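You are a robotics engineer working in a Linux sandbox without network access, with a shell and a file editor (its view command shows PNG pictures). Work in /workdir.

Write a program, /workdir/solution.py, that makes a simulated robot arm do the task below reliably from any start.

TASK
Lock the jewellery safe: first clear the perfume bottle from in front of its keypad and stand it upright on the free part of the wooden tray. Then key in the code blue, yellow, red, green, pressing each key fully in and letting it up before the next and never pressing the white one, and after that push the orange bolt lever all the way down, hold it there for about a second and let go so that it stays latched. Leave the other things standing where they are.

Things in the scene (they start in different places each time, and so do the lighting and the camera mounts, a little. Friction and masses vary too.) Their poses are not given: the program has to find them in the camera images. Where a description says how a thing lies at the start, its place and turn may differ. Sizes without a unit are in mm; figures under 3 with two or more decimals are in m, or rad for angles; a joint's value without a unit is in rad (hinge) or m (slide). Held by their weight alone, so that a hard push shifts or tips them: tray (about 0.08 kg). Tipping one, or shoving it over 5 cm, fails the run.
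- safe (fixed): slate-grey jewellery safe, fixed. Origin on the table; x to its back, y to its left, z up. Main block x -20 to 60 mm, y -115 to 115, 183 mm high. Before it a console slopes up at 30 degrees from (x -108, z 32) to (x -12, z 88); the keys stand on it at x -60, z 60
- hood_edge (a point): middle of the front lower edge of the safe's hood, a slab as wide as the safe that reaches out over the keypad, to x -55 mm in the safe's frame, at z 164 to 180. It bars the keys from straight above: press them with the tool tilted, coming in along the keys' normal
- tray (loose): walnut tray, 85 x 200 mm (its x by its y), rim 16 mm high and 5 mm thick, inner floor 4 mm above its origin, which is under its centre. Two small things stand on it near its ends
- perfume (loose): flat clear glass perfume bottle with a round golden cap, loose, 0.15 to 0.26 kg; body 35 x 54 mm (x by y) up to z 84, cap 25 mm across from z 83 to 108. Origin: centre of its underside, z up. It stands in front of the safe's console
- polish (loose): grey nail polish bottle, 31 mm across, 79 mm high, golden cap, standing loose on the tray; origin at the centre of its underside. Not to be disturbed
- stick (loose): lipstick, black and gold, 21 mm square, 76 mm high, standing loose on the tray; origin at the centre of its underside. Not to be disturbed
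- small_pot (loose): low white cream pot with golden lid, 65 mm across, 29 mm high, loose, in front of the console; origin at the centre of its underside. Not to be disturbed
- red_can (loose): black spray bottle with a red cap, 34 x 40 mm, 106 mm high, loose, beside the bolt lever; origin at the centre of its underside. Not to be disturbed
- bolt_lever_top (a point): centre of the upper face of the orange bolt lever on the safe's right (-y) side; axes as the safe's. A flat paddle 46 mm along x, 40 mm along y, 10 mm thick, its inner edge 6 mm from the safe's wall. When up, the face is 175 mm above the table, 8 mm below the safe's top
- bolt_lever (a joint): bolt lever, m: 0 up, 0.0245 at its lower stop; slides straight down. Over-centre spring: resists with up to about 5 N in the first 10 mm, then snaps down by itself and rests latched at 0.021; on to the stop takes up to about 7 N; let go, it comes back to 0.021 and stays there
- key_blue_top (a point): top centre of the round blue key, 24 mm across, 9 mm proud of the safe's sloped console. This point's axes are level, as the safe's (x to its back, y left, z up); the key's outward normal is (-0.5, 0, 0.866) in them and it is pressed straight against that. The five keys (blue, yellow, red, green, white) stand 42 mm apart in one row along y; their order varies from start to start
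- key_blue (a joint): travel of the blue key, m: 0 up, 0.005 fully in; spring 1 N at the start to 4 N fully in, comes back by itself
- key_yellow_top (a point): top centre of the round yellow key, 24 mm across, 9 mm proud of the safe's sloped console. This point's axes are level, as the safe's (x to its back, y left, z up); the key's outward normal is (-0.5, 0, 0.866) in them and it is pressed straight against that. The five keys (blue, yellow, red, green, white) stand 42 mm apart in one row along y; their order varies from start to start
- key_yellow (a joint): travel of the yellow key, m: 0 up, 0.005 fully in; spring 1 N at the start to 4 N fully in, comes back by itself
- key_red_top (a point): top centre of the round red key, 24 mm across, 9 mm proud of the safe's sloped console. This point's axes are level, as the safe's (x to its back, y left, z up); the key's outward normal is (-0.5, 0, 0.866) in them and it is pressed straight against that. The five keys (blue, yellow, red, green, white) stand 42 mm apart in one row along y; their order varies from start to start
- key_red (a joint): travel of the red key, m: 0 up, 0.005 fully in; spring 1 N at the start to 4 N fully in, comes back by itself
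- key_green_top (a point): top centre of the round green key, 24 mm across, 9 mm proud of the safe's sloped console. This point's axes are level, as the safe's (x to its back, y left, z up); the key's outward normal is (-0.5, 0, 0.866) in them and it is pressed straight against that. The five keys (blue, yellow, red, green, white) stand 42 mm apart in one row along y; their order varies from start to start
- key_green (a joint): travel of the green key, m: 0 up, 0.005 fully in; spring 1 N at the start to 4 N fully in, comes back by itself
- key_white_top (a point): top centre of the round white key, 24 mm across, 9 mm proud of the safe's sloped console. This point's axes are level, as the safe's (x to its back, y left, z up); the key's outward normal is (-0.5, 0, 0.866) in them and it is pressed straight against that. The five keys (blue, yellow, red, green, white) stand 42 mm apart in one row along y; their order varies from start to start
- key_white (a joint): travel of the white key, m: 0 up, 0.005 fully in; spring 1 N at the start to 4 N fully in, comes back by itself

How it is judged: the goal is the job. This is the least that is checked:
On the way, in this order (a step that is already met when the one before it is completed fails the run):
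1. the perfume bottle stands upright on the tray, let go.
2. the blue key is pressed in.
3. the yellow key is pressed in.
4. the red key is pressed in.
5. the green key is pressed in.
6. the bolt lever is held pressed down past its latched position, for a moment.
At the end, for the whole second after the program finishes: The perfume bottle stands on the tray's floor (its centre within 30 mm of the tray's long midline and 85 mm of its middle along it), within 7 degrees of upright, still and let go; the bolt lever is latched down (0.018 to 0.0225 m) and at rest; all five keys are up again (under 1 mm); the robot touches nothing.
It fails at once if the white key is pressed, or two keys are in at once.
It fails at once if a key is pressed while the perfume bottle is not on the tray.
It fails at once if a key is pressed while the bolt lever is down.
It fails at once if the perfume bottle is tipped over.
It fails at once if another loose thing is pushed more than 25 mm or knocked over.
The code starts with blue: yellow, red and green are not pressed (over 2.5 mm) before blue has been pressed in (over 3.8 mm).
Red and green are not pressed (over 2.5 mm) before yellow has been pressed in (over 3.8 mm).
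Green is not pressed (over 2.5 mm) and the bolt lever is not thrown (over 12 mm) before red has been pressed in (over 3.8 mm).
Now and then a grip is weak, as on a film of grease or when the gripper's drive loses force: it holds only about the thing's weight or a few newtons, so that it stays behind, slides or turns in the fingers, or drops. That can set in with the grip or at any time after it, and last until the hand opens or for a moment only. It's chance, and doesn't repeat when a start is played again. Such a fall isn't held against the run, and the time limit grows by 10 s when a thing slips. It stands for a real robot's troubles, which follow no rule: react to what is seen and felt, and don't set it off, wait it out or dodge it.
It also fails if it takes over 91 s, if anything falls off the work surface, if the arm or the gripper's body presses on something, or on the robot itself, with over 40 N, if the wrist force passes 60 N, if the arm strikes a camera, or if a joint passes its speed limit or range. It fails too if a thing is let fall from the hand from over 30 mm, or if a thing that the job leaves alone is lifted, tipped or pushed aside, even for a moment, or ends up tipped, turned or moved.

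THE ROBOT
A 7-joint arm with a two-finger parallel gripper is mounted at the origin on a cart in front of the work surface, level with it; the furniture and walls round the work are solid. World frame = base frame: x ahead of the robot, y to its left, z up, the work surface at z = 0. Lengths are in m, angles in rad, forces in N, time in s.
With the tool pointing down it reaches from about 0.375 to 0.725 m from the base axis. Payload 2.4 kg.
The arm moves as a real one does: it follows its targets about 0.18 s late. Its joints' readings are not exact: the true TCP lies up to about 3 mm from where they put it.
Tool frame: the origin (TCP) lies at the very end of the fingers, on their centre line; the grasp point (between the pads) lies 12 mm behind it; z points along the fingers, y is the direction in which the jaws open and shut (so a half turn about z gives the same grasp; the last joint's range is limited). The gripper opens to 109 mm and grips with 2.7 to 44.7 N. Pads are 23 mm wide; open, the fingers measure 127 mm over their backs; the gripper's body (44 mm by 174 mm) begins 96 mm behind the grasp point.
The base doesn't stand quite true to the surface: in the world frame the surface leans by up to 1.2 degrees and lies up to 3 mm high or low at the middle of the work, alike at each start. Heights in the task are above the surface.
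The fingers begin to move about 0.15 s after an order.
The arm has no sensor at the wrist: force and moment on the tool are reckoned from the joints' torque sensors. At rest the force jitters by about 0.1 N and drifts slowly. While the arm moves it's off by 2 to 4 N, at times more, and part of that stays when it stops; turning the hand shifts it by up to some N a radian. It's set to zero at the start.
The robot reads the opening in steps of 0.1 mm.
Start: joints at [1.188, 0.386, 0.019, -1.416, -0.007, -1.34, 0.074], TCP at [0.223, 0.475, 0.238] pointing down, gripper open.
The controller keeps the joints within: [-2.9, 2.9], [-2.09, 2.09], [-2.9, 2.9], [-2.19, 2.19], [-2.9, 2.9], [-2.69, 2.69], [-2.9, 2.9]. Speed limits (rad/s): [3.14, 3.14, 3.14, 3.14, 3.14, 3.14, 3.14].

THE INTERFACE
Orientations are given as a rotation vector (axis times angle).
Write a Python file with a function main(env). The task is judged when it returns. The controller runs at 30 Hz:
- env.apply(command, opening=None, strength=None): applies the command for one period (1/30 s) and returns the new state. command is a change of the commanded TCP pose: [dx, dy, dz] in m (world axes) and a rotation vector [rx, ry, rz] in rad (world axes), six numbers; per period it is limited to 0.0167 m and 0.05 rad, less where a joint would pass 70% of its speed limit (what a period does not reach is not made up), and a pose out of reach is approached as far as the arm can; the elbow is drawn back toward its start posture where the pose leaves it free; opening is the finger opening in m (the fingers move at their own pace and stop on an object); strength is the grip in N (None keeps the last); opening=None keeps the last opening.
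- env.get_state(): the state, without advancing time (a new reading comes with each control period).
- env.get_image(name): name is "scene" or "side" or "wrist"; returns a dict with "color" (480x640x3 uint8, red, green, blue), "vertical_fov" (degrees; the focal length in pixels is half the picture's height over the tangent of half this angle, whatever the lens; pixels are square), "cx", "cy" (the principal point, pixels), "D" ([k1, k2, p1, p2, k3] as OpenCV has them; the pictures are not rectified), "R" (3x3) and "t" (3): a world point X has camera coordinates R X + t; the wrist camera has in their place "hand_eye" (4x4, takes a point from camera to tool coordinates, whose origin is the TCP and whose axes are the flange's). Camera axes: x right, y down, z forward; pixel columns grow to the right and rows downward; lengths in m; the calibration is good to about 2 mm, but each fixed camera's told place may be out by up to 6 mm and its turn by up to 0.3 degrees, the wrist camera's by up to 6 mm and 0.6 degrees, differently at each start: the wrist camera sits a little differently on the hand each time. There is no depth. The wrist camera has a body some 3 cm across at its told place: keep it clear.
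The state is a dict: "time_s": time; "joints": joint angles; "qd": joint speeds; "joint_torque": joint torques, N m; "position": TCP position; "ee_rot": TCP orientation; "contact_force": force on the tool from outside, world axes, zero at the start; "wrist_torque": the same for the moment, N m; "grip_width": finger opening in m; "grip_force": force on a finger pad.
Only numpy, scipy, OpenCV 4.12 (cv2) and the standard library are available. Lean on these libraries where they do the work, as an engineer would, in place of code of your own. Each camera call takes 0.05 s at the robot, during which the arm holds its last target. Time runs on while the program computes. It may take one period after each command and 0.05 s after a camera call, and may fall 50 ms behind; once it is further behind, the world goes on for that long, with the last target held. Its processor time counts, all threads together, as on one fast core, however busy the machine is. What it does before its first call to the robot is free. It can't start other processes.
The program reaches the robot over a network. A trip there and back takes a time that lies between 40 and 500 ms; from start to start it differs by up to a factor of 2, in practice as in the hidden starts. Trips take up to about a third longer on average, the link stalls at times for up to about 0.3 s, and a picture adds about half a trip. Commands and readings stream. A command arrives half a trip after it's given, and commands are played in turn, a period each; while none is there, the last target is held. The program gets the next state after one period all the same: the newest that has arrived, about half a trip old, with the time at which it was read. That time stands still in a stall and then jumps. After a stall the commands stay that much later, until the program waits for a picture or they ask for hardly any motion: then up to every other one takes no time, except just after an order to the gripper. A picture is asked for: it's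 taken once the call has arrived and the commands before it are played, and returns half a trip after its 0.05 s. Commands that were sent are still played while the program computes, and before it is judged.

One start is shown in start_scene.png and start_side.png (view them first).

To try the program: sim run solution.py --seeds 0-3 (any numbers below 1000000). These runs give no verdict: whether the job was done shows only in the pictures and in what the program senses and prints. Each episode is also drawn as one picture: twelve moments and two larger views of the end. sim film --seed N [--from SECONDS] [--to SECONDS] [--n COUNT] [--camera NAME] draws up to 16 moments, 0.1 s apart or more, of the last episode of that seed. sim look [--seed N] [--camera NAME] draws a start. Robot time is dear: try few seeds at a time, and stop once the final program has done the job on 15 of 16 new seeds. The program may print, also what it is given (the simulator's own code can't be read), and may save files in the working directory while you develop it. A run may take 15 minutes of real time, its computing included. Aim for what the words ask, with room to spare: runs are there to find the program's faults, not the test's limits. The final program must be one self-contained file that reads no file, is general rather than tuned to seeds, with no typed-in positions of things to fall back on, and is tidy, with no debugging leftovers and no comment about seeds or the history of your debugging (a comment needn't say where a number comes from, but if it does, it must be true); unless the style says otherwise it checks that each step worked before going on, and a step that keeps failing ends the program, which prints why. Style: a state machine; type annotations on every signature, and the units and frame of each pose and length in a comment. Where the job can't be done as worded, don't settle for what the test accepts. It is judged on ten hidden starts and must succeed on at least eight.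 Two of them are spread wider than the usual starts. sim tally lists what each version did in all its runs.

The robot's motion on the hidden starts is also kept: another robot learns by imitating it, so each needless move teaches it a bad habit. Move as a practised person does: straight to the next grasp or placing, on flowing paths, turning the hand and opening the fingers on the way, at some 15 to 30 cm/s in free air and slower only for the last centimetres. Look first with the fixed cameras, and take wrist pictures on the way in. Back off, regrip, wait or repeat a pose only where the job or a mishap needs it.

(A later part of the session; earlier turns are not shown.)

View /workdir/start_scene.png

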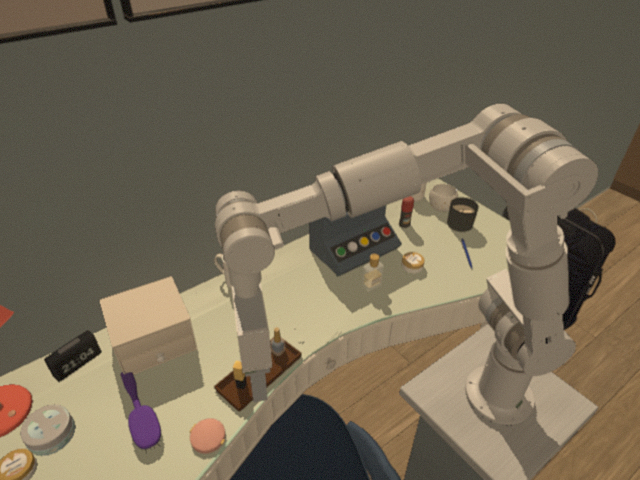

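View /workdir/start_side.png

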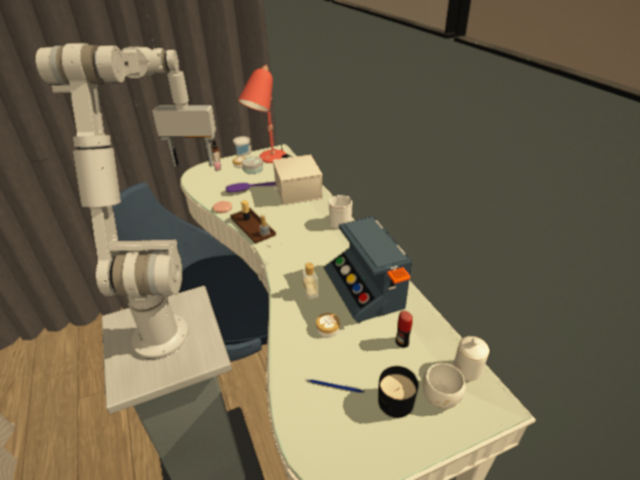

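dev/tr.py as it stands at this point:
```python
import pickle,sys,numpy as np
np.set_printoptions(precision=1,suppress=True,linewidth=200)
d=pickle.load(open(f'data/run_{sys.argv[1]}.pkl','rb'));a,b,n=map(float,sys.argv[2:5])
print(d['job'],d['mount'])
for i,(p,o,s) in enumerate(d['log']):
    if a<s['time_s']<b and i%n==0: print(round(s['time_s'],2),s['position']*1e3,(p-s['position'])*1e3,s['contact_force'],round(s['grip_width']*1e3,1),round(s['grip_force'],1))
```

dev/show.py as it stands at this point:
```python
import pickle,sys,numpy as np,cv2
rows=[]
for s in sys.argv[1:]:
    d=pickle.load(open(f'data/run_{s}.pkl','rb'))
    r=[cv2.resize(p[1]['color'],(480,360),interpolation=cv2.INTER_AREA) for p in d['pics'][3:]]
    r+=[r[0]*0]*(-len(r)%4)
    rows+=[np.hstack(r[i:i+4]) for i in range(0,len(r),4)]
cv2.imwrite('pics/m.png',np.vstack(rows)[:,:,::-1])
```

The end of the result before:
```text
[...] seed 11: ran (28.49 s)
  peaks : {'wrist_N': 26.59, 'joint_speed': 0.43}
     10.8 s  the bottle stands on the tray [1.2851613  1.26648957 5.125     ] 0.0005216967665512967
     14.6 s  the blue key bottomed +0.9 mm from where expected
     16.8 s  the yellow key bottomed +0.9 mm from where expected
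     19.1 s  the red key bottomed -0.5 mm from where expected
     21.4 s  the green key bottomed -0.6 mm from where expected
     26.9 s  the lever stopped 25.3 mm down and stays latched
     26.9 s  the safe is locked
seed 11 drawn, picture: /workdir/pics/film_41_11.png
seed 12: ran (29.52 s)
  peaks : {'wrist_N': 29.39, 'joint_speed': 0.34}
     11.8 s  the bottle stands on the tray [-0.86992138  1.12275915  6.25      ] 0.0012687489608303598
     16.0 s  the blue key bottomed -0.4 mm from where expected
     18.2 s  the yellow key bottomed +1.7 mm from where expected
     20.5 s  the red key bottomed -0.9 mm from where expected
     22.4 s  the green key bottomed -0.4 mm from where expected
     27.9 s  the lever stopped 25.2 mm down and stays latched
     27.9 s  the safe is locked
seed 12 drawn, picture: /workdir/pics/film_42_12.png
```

```bash
cd /workdir; python3 dev/tr.py 8 5.8 10.5 2 | tail -n +2; python3 dev/tr.py 10 6.1 10.5 2 | tail -n +2; python3 dev/show.py 8 10
cat > dev/pk.py <<'E'
import pickle,sys,numpy as np
from scipy.signal import find_peaks
for s in sys.argv[1:]:
    L=pickle.load(open(f'data/run_{s}.pkl','rb'))['log'];F=np.array([np.linalg.norm(l[2]['contact_force']) for l in L]);T=np.array([l[2]['time_s'] for l in L])
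    G=np.array([l[2]['grip_force']*(l[2]['grip_width']<.01) for l in L])
    print(s,[(round(float(T[i]),1),int(F[i])) for i in find_peaks(F,12,distance=35)[0]],'lever at stop',round(np.ptp(T[(G>3.8)&(T>T[-1]-3.5)]),2),'stall',np.diff(T).max().round(2))
E
python3 dev/pk.py 1 4 7 8 9 10 11 12; python3 dev/tr.py 1 15.8 17.6 1 | tail -n +2
```

View /workdir/pics/m.png

```text
5.84 [470.5 100.8  46. ] [-0.7  1.1 -1.8] [-0.2  8.1 -0.6] 79.9 0.0
5.9 [470.4 100.7  45.6] [-0.6  1.1 -1.4] [-0.5  8.3  0.2] 72.7 0.0
5.97 [470.3 100.6  45.2] [-0.5  1.2 -1. ] [-0.3  7.8  0.7] 63.4 0.0
6.04 [470.4 100.9  44.7] [-0.6  1.  -0.5] [ 0.5  8.8 -1.1] 52.6 8.0
6.11 [470.4 100.8  44.7] [-0.6  1.1 -0.5] [-0.9  6.9  2.1] 52.4 35.0
6.17 [470.4 100.8  44.7] [-0.6  1.  -0.5] [-0.4  7.   0.6] 52.4 35.0
6.24 [470.4 100.9  44.8] [-0.6  1.   1.7] [-0.1  7.4 -0.2] 52.4 26.2
6.31 [470.2 100.7  44.9] [-0.3  1.1  1.6] [-0.4  7.9 -0.5] 52.6 8.5
6.37 [470.1 100.7  45.1] [-0.3  1.2  1.4] [-0.5  8.1 -1. ] 52.6 8.0
6.43 [470.2 100.6  46. ] [-0.4  1.2  0.5] [-0.4  7.9 -0.8] 52.6 7.9
6.49 [470.2 100.6  46.8] [-0.4  1.3 -0.3] [ 0.7  7.5 -1.1] 52.6 7.9
6.75 [470.4 100.6  48. ] [-0.5  1.3 -1.9] [-0.3  7.3 -1.7] 52.6 7.9
6.82 [470.4 100.6  48. ] [-0.5  1.3 -2.7] [-0.1  7.3 -1.8] 52.6 7.9
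6.88 [470.4 100.6  48. ] [-0.5  1.3 -3.1] [ 0.   7.3 -1.8] 52.6 7.9
6.96 [470.3 100.6  48. ] [-0.5  1.3 -3.1] [-0.   7.3 -0.5] 52.6 7.9
7.02 [470.3 100.5  47.7] [-0.5  1.4 -3. ] [-0.4  8.  -0.3] 52.6 7.9
7.09 [470.3 100.5  47.3] [-0.5  1.4 -3. ] [-0.5  8.5 -0.2] 52.6 7.9
7.15 [470.3 100.5  47. ] [-0.5  1.4 -3.2] [-0.7  8.2 -0. ] 52.6 7.9
7.21 [470.3 100.5  46.7] [-0.5  1.4 -3.3] [-0.6  7.9  0.1] 52.6 7.9
7.28 [470.4 100.5  46.3] [-0.5  1.4 -3.3] [-0.6  8.1 -0.3] 52.6 7.9
7.35 [470.4 100.5  45.9] [-0.5  1.4 -3.4] [-0.8  7.6  0.3] 52.6 7.9
7.42 [470.4 100.4  45.5] [-0.5  1.4 -3.4] [-0.9  7.2  0.8] 52.6 7.9
7.48 [470.4 100.4  45.2] [-0.6  1.5 -3.5] [-0.6  7.8  1.1] 52.6 7.9
7.55 [470.4 100.4  44.8] [-0.6  1.5 -3.6] [-0.8  7.7  1.5] 52.6 7.9
7.61 [470.4 100.4  44.5] [-0.6  1.5 -3.7] [-0.5  8.4  1.8] 52.6 7.9
7.68 [470.4 100.4  44.1] [-0.6  1.5 -3.7] [-0.8  8.5  1.7] 52.6 7.9
7.76 [470.5 100.4  43.7] [-0.6  1.5 -3.7] [-1.1  8.8  1.7] 52.6 7.9
7.82 [470.5 100.3  43.4] [-0.7  1.6 -3.8] [-0.8  8.4  2. ] 52.6 7.9
7.88 [470.6 100.3  43.1] [-0.8  1.6 -3.9] [-0.8  8.3  1.6] 52.6 7.9
7.94 [470.7 100.2  42.8] [-0.9  1.7 -0.4] [-0.6  8.2  1.6] 52.6 7.9
8.03 [470.9 100.1  42.5] [-1.   1.8 -0.1] [-0.9  8.   1.9] 52.6 7.9
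8.09 [470.9 100.   42. ] [-1.1  1.9  0.4] [-1.2  7.1  2.2] 52.6 7.9
8.15 [470.9 100.1  42. ] [-1.1  1.8  0.4] [-0.9  6.9  2.1] 52.6 7.9
8.22 [470.7 100.2  41.9] [-0.9  1.7  0.5] [-0.6  7.3  0.7] 53.6 0.0
8.28 [470.2 100.4  41.9] [-0.4  1.4  0.5] [-0.6  8.4 -0.1] 59.5 0.0
8.54 [470.5 101.1  43.2] [-1.1  0.8  0.1] [-0.8  8.7  0.6] 83.5 0.0
8.62 [470.5 101.   43.5] [-1.2  0.9  0.2] [-0.7  8.   0.4] 84.0 0.0
8.68 [470.4 100.9  43.8] [-1.2  1.  -0.1] [-0.6  8.4  0.2] 84.0 0.0
8.74 [470.4 100.9  44.3] [-1.1  1.  -0.6] [-1.   9.3  0.1] 84.0 0.0
8.81 [470.4 101.   44.9] [-1.2  0.9 -1.2] [-0.7  9.1  0.3] 84.0 0.0
8.88 [470.5 101.   45.3] [-1.3  0.9 -1.6] [-0.6  9.8 -0.1] 78.0 0.0
8.94 [470.6 101.   45.4] [-1.4  0.9 -1.8] [-0.7  9.9  0. ] 70.4 0.0
9.02 [470.7 101.   45.5] [-1.4  0.9 -1.8] [ 0.   9.5 -0.2] 59.6 0.0
9.07 [470.3 100.7  45.5] [-1.   1.2 -1.8] [-0.5  6.4  1.5] 52.4 7.7
9.13 [470.3 100.7  45.5] [-1.   1.2 -1.8] [0.6 8.9 0.7] 52.4 35.0
9.2 [470.3 100.7  45.5] [-1.   1.2 -1.8] [0.3 8.8 1.1] 52.4 35.0
9.28 [470.2 100.7  45.5] [-1.   1.2  0.5] [0.3 8.9 1.3] 52.4 35.0
9.34 [470.2 100.7  45.5] [-1.   1.2  5.9] [0.3 8.9 1.4] 52.4 35.0
9.41 [470.2 100.7  45.5] [-1.   1.1 14.4] [ 0.6  9.  -0.2] 52.4 35.0
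9.48 [469.4 100.7  46.1] [-0.1  1.2 25.3] [-0.8  9.8 -3.1] 52.4 35.0
9.54 [467.8 100.3  48.2] [ 1.4  1.6 37.8] [-0.5  9.9 -5. ] 52.4 35.0
9.61 [466.1  99.8  53.7] [ 3.2  2.1 49.5] [-0.9  8.2 -4. ] 52.4 35.0
9.68 [467.3 100.   62.5] [ 2.   2.4 56.1] [-0.5  7.9 -2.6] 52.4 35.0
9.74 [468.8 100.3  74.2] [ 0.7  4.8 56.6] [ 0.9  9.3 -4.5] 52.4 35.0
9.81 [468.7 100.3  88.4] [ 1.1  9.6 51.8] [-0.8  9.1 -2.8] 52.4 35.0
9.88 [469.  100.7 103.6] [ 1.2 16.2 43.5] [ 0.3  9.3 -3.1] 52.4 35.0
9.94 [469.5 101.9 117.7] [ 1.3 23.6 34.1] [ 0.1  8.  -2.4] 52.4 35.0
10.02 [469.7 105.3 130.9] [ 1.6 29.  23.2] [-1.4  7.7 -2.1] 52.4 35.0
10.08 [469.5 110.3 140.1] [ 2.3 32.9 15. ] [-2.1  7.2 -1.1] 52.4 35.0
10.13 [469.3 115.2 145.4] [ 3.2 37.   9.8] [-1.9  6.2 -2.5] 52.4 35.0
10.22 [469.8 125.  151.3] [ 3.3 36.1  3.9] [-1.9  6.3 -3.8] 52.4 35.0
10.28 [470.5 133.6 153.9] [ 3.1 36.5  1.3] [-1.2  5.1 -0.8] 52.4 35.0
10.33 [471.2 140.1 155.1] [ 2.9 38.9  0.1] [-2.4  4.9 -3.5] 52.4 35.0
10.42 [472.7 151.  157.1] [ 2.  37.  -1.9] [-0.9  6.  -1.9] 52.4 35.0
10.47 [473.3 158.4 157.9] [ 1.9 38.6 -2.7] [-0.8  5.3 -3.2] 52.4 35.0
6.16 [462.2  62.1  44. ] [-0.7  1.1 -1.5] [ 1.8  1.6 -0.2] 69.3 0.0
6.23 [462.1  62.   43.7] [-0.6  1.1 -1.2] [ 1.3  2.4 -0.2] 58.5 0.0
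6.29 [462.   62.2  43.5] [-0.5  0.9 -1. ] [1.3 2.4 2.6] 52.6 34.8
6.36 [462.   62.2  43.5] [-0.5  1.  -1. ] [1.1 2.7 6.1] 52.6 34.8
6.43 [462.   62.2  43.5] [-0.5  0.9 -0.2] [1.  2.8 5.1] 52.6 34.8
6.5 [462.3  62.2  43.2] [-0.8  0.9  3.9] [0.9 1.7 2.4] 52.6 11.9
6.57 [462.1  62.2  43.1] [-0.6  1.   4.1] [2.  1.7 1.8] 52.6 9.3
6.62 [462.   62.2  43.1] [-0.5  1.   4. ] [1.9 1.7 1. ] 52.6 9.2
6.7 [461.8  62.1  43.2] [-0.3  1.1  4. ] [1.6 1.4 0.3] 52.6 9.2
6.76 [461.8  62.   43.3] [-0.3  1.2  3.8] [1.5 1.4 0.4] 52.6 9.2
7.23 [460.9  61.7  48.2] [ 0.6  1.4 -1.5] [ 1.5  1.3 -2.8] 52.4 35.0
7.29 [461.7  61.9  48.3] [-0.2  1.3 -2.4] [ 0.8  0.7 -1.5] 52.4 35.0
7.37 [462.3  62.   48.5] [-0.8  1.2 -3.3] [ 0.7  1.6 -1.1] 52.4 35.0
7.43 [462.3  62.1  48.4] [-0.8  1.1 -3.6] [ 0.5  1.4 -1.1] 52.4 35.0
7.5 [462.5  62.2  48.3] [-1.   1.  -3.6] [ 0.4  1.4 -0.9] 52.4 35.0
7.56 [462.8  62.3  48.2] [-1.3  0.9 -3.7] [-0.5  0.9 -1.6] 52.4 35.0
7.62 [463.4  62.4  48.2] [-1.9  0.8 -3.8] [-0.6  1.4 -2.1] 52.4 35.0
7.68 [463.9  62.5  47.9] [-2.4  0.7 -3.8] [ 0.3  1.2 -2.1] 52.4 35.0
7.76 [464.1  62.5  47.6] [-2.6  0.7 -3.8] [ 0.9  0.9 -2. ] 52.4 35.0
7.83 [463.4  62.4  47.2] [-1.9  0.8 -3.8] [ 0.8  1.5 -3. ] 52.4 35.0
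7.89 [462.9  62.3  46.9] [-1.4  0.9 -4. ] [ 0.1  0.8 -2.6] 52.4 35.0
7.95 [462.4  62.2  46.7] [-0.9  1.  -4. ] [ 0.4  1.7 -2. ] 52.4 35.0
8.03 [462.1  62.1  46. ] [-0.6  1.1 -3.9] [ 0.5  1.3 -1.8] 52.4 35.0
8.08 [462.1  62.1  45.6] [-0.6  1.1 -4.1] [ 0.6  1.2 -1.7] 52.4 35.0
8.16 [462.1  62.1  45.3] [-0.6  1.1 -4.3] [0.2 2.2 2.1] 52.4 35.0
8.22 [462.3  62.1  45.2] [-0.8  1.1 -4.4] [-0.9  1.7  6.3] 52.4 35.0
8.28 [462.3  62.   45.2] [-0.8  1.1 -1. ] [-1.8  1.9 11.3] 52.4 35.0
8.37 [462.3  62.   45.1] [-0.8  1.2 -0.9] [-2.9  1.9 17.2] 52.4 35.0
8.42 [462.4  62.   45.1] [-0.9  1.2 -0.9] [-3.5  2.2 19.1] 52.4 35.0
8.49 [462.3  62.1  45.2] [-0.8  1.1 -1. ] [-1.6  2.3 12.8] 52.4 35.0
8.55 [462.9  62.   44.7] [-1.4  1.1 -0.5] [ 0.5  2.  -0.3] 54.7 0.0
8.81 [461.7  61.7  44.6] [ 0.1  1.4 -0.9] [-0.   1.3  0.7] 82.9 0.0
8.88 [461.9  61.8  44.8] [ 0.5  1.1 -2.2] [0.  1.4 0.9] 83.8 0.0
8.94 [462.1  61.9  45. ] [ 0.7  0.8 -3.2] [0.4 0.9 1. ] 84.0 0.0
9.01 [462.2  62.   45. ] [ 0.8  0.6 -3.6] [0.6 1.1 0.9] 84.0 0.0
9.07 [462.6  62.2  45. ] [ 0.4  0.5 -3.5] [1.1 0.2 1.2] 84.0 0.0
9.14 [463.2  62.1  44.9] [-0.2  0.6 -3.4] [0.7 0.2 0.4] 84.0 0.0
9.21 [463.6  61.9  44.7] [-0.6  0.8 -3.3] [ 0.3 -0.1 -0.4] 84.0 0.0
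9.27 [463.8  61.8  44.4] [-0.8  0.8 -3. ] [ 0.3  0.3 -0.8] 79.9 0.0
9.34 [463.9  61.7  44.1] [-0.9  0.9 -2.6] [ 0.8  0.4 -1.6] 70.4 0.0
9.41 [463.9  61.7  43.8] [-0.9  1.  -2.4] [ 1.   0.2 -1.2] 60.9 0.0
9.47 [463.9  61.6  43.7] [-0.9  1.  -2.2] [ 1.   0.6 -0.9] 52.4 35.0
9.54 [463.9  61.6  43.6] [-0.9  1.  -2.2] [0.7 0.7 0.9] 52.4 35.0
9.61 [463.9  61.6  43.6] [-0.9  1.  -1.3] [0.7 0.9 1.9] 52.4 35.0
9.68 [463.9  61.6  43.6] [-0.9  1.   2.5] [0.5 1.  3.8] 52.4 35.0
9.74 [464.   61.6  43.6] [-1.   1.   9.4] [-0.1  1.   5.5] 52.4 35.0
9.81 [463.9  61.6  43.6] [-0.9  1.  19.5] [0.2 1.4 6.3] 52.4 35.0
9.88 [463.9  61.6  43.8] [-0.9  1.  32.4] [ 1.5  1.1 -4.4] 52.4 35.0
9.94 [460.6  61.   46.6] [ 2.4  1.6 45.7] [ 1.6  1.3 -3.6] 52.4 35.0
10.01 [459.9  60.8  53.7] [ 3.1  1.8 55.9] [ 0.6  1.7 -4. ] 52.4 35.0
10.07 [461.9  61.1  64.1] [ 1.1  2.9 59.7] [ 0.2  2.1 -3.4] 52.4 35.0
10.14 [462.4  61.1  77.2] [ 0.6  6.6 57.6] [ 1.3  0.8 -3.6] 52.4 35.0
10.21 [462.6  61.1  92.4] [ 0.4 12.4 50.7] [ 0.8  2.2 -3.3] 52.4 35.0
10.28 [463.1  61.7 107.6] [-0.1 19.7 41.6] [ 0.8  2.3 -1.1] 52.4 35.0
10.34 [463.5  63.  121. ] [-0.5 28.  31.9] [ 0.7  2.1 -3.1] 52.4 35.0
10.41 [463.7  64.9 132. ] [-0.7 36.2 22.6] [ 0.4 -0.6 -3.5] 52.4 35.0
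10.47 [463.2  71.1 140.4] [-0.2 40.4 14.4] [ 0.2  0.4 -2.4] 52.4 35.0
1 [(10.7, 12), (15.2, 34), (17.1, 39), (19.0, 27), (20.9, 38), (24.8, 25)] lever at stop 1.17 stall 0.3
4 [(14.3, 21), (16.1, 21), (18.2, 28), (20.1, 31), (23.7, 29)] lever at stop 1.13 stall 0.41
7 [(15.8, 28), (18.3, 27), (20.1, 30), (21.9, 27), (25.8, 30)] lever at stop 1.2 stall 0.49
8 [(13.9, 12), (18.7, 35), (20.4, 34), (22.6, 33), (24.8, 28), (29.0, 27)] lever at stop 1.37 stall 0.39
9 [(10.0, 12), (14.0, 31), (15.7, 32), (18.0, 30), (19.7, 31), (23.7, 32)] lever at stop 1.27 stall 0.23
10 [(8.4, 19), (14.2, 19), (18.5, 28), (20.3, 32), (22.1, 27), (24.2, 31), (28.1, 30)] lever at stop 1.33 stall 0.43
11 [(14.9, 29), (17.1, 29), (19.5, 25), (21.7, 27), (25.7, 24)] lever at stop 1.38 stall 0.53
12 [(16.2, 25), (18.4, 32), (20.7, 25), (22.6, 23), (26.6, 28)] lever at stop 1.23 stall 0.35
15.81 [509.8  64.7  79.7] [ 0.4 49.9 -2.3] [-5.  -0.1 -2.5] 0.4 0.0
15.83 [509.7  68.2  79.8] [ 1.4 48.3 -4.2] [-6.3 -2.1 -1.6] 0.4 0.0
15.88 [509.3  75.6  79.8] [ 3.1 42.2 -6.4] [-6.4 -0.7 -1.4] 0.4 0.0
15.91 [508.9  81.8  79.8] [ 4.7 36.6 -8.7] [-6.   1.2 -1.9] 0.4 0.0
15.94 [508.6  88.1  79.7] [  6.3  30.6 -10.8] [-5.1 -1.5 -1.4] 0.4 0.0
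15.96 [508.4  91.2  79.7] [  7.5  27.5 -12.6] [-5.9  0.1 -1.4] 0.4 0.0
16.0 [507.9  99.4  79.5] [  8.9  19.3 -13.9] [-5.8 -0.8  0.1] 0.4 0.0
16.04 [507.9 105.8  78.7] [  9.8  13.  -14.6] [-6.7  0.  -1.4] 0.4 0.0
16.07 [508.2 109.3  78. ] [ 10.2   9.5 -15. ] [-5.1 -1.  -0.7] 0.4 0.0
16.1 [508.3 111.7  77.1] [ 10.6   7.2 -15.2] [-5.7 -0.8 -0.5] 0.4 0.0
16.13 [509.  114.1  75.8] [ 10.4   4.7 -14.7] [-5.8 -0.3 -2.2] 0.4 0.0
16.18 [510.6 115.6  74.2] [  9.3   3.3 -13.9] [-6.5  0.4 -1.1] 0.4 0.0
16.21 [511.9 116.3  72.8] [  8.3   2.6 -13.1] [-5.9 -0.3 -0.4] 0.4 0.0
16.24 [513.1 117.1  71.2] [  7.5   1.8 -12.1] [-6.2  0.8 -0.6] 0.4 0.0
16.27 [514.3 117.6  69.6] [  6.6   1.3 -11. ] [-5.8  1.8 -1.6] 0.4 0.0
16.31 [515.3 117.8  68.1] [ 5.7  1.1 -9.9] [-5.7  0.8 -1.9] 0.4 0.0
16.34 [516.3 117.9  66.7] [ 5.   1.  -8.9] [-5.6 -0.6 -1. ] 0.4 0.0
16.38 [517.3 118.   65.5] [ 4.   1.  -7.7] [-6.1 -1.4 -1.2] 0.4 0.0
16.41 [518.1 117.9  64.4] [ 3.2  1.  -6.6] [-5.9 -0.6 -0.8] 0.4 0.0
16.44 [518.8 117.8  63.5] [ 2.5  1.2 -5.7] [-6.2  0.3 -0.9] 0.4 0.0
16.48 [519.3 117.8  62.6] [ 2.   1.2 -4.8] [-7.6  0.3 -0.5] 0.4 0.7
16.51 [519.8 117.8  61.9] [ 1.5  1.1 -4. ] [-7.7 -0.1  0.2] 0.4 1.0
16.54 [520.1 117.8  61.2] [ 1.2  1.1 -3.4] [-8.   1.3  1.2] 0.4 1.2
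16.57 [520.5 117.9  60.6] [ 0.9  1.1 -3. ] [-8.2  0.9  1.3] 0.4 1.4
16.61 [520.7 117.9  60.2] [ 0.8  1.1 -2.8] [-8.7  1.3  1.7] 0.4 1.5
16.64 [520.9 117.9  59.8] [ 0.9  1.1 -2.9] [-8.9  1.6  1.9] 0.4 1.6
16.67 [521.  117.9  59.7] [ 0.9  1.1 -3. ] [-9.6  1.3  2.2] 0.4 1.7
16.71 [521.2 117.9  59.4] [ 1.   1.1 -3.2] [-9.7  1.   2.4] 0.4 1.8
16.74 [521.2 117.9  59.3] [ 1.2  1.1 -3.4] [-9.8  1.   2.5] 0.4 1.8
16.77 [521.3 117.9  59.2] [ 1.3  1.1 -3.6] [-9.8  0.7  2.1] 0.4 1.9
16.81 [521.4 117.9  59.1] [ 1.3  1.1 -3.6] [-10.4   0.5   2.3] 0.4 1.9
16.84 [521.5 117.9  58.9] [ 1.3  1.1 -3.6] [-12.   1.   5.] 0.4 3.6
16.88 [521.5 117.9  58.8] [ 1.3  1.1 -3.7] [-14.4   1.1   8.2] 0.4 5.7
16.89 [521.5 117.9  58.8] [ 1.4  1.1 -3.8] [-15.6   0.9  10.2] 0.4 6.8
16.94 [521.6 117.9  58.6] [ 0.9  1.1 -3. ] [-19.4   0.9  15.2] 0.4 9.9
16.98 [521.7 117.9  58.5] [ 0.1  1.1 -1.6] [-21.9   0.6  18.2] 0.4 11.8
17.0 [521.7 117.9  58.5] [-1.1  1.   0.5] [-23.5   0.6  20.3] 0.4 13.1
17.03 [521.7 117.9  58.4] [-2.6  0.9  3.2] [-24.8   0.3  22.8] 0.4 14.5
17.07 [521.8 117.9  58.4] [-4.5  0.8  6.5] [-26.8   0.2  25.1] 0.4 16.0
17.11 [521.8 117.9  58.3] [-6.6  0.7 10.2] [-28.2   0.4  26.8] 0.4 17.1
17.13 [521.8 117.9  58.3] [-8.4  0.2 13.3] [-28.4   0.4  27.1] 0.4 17.2
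17.17 [521.8 117.9  58.3] [-9.9 -0.8 16. ] [-28.2   0.6  26.9] 0.4 17.1
17.19 [521.7 117.9  58.4] [-11.1  -2.3  18.1] [-26.2   1.1  23.6] 0.4 15.5
17.24 [521.4 117.9  59. ] [-11.7  -4.4  19.3] [-11.8   1.    3.6] 0.4 3.2
17.27 [520.9 117.9  59.8] [-11.8  -7.1  19.8] [-8.1  0.8  1.5] 0.4 1.6
17.31 [519.9 117.8  61.5] [-11.2 -10.3  18.9] [-6.2  0.5 -1.5] 0.4 1.0
17.34 [518.7 117.7  63.8] [ -9.9 -13.8  17. ] [-5.2  0.4 -4.6] 0.4 0.0
17.38 [517.6 117.3  66.7] [ -8.7 -17.7  14.2] [-4.8  0.3 -2.7] 0.4 0.0
17.41 [516.6 116.8  69.7] [ -7.4 -22.1  11.1] [-6.1  0.1 -1.8] 0.4 0.0
17.44 [515.8 116.1  72.8] [ -6.4 -25.9   8. ] [-5.4  1.1 -2. ] 0.4 0.0
17.48 [514.8 114.9  75.4] [ -5.  -28.5   5. ] [-5.2  1.2 -1.2] 0.4 0.0
17.51 [513.7 113.1  77.4] [ -3.2 -30.    2. ] [-5.4 -0.3 -2.5] 0.4 0.0
17.54 [512.7 111.1  79. ] [ -1.2 -30.6  -0.9] [-6.5  1.5 -1.4] 0.4 0.0
17.57 [512.1 109.   80. ] [  0.5 -30.3  -3.6] [-5.9  1.7 -1.7] 0.4 0.0
```

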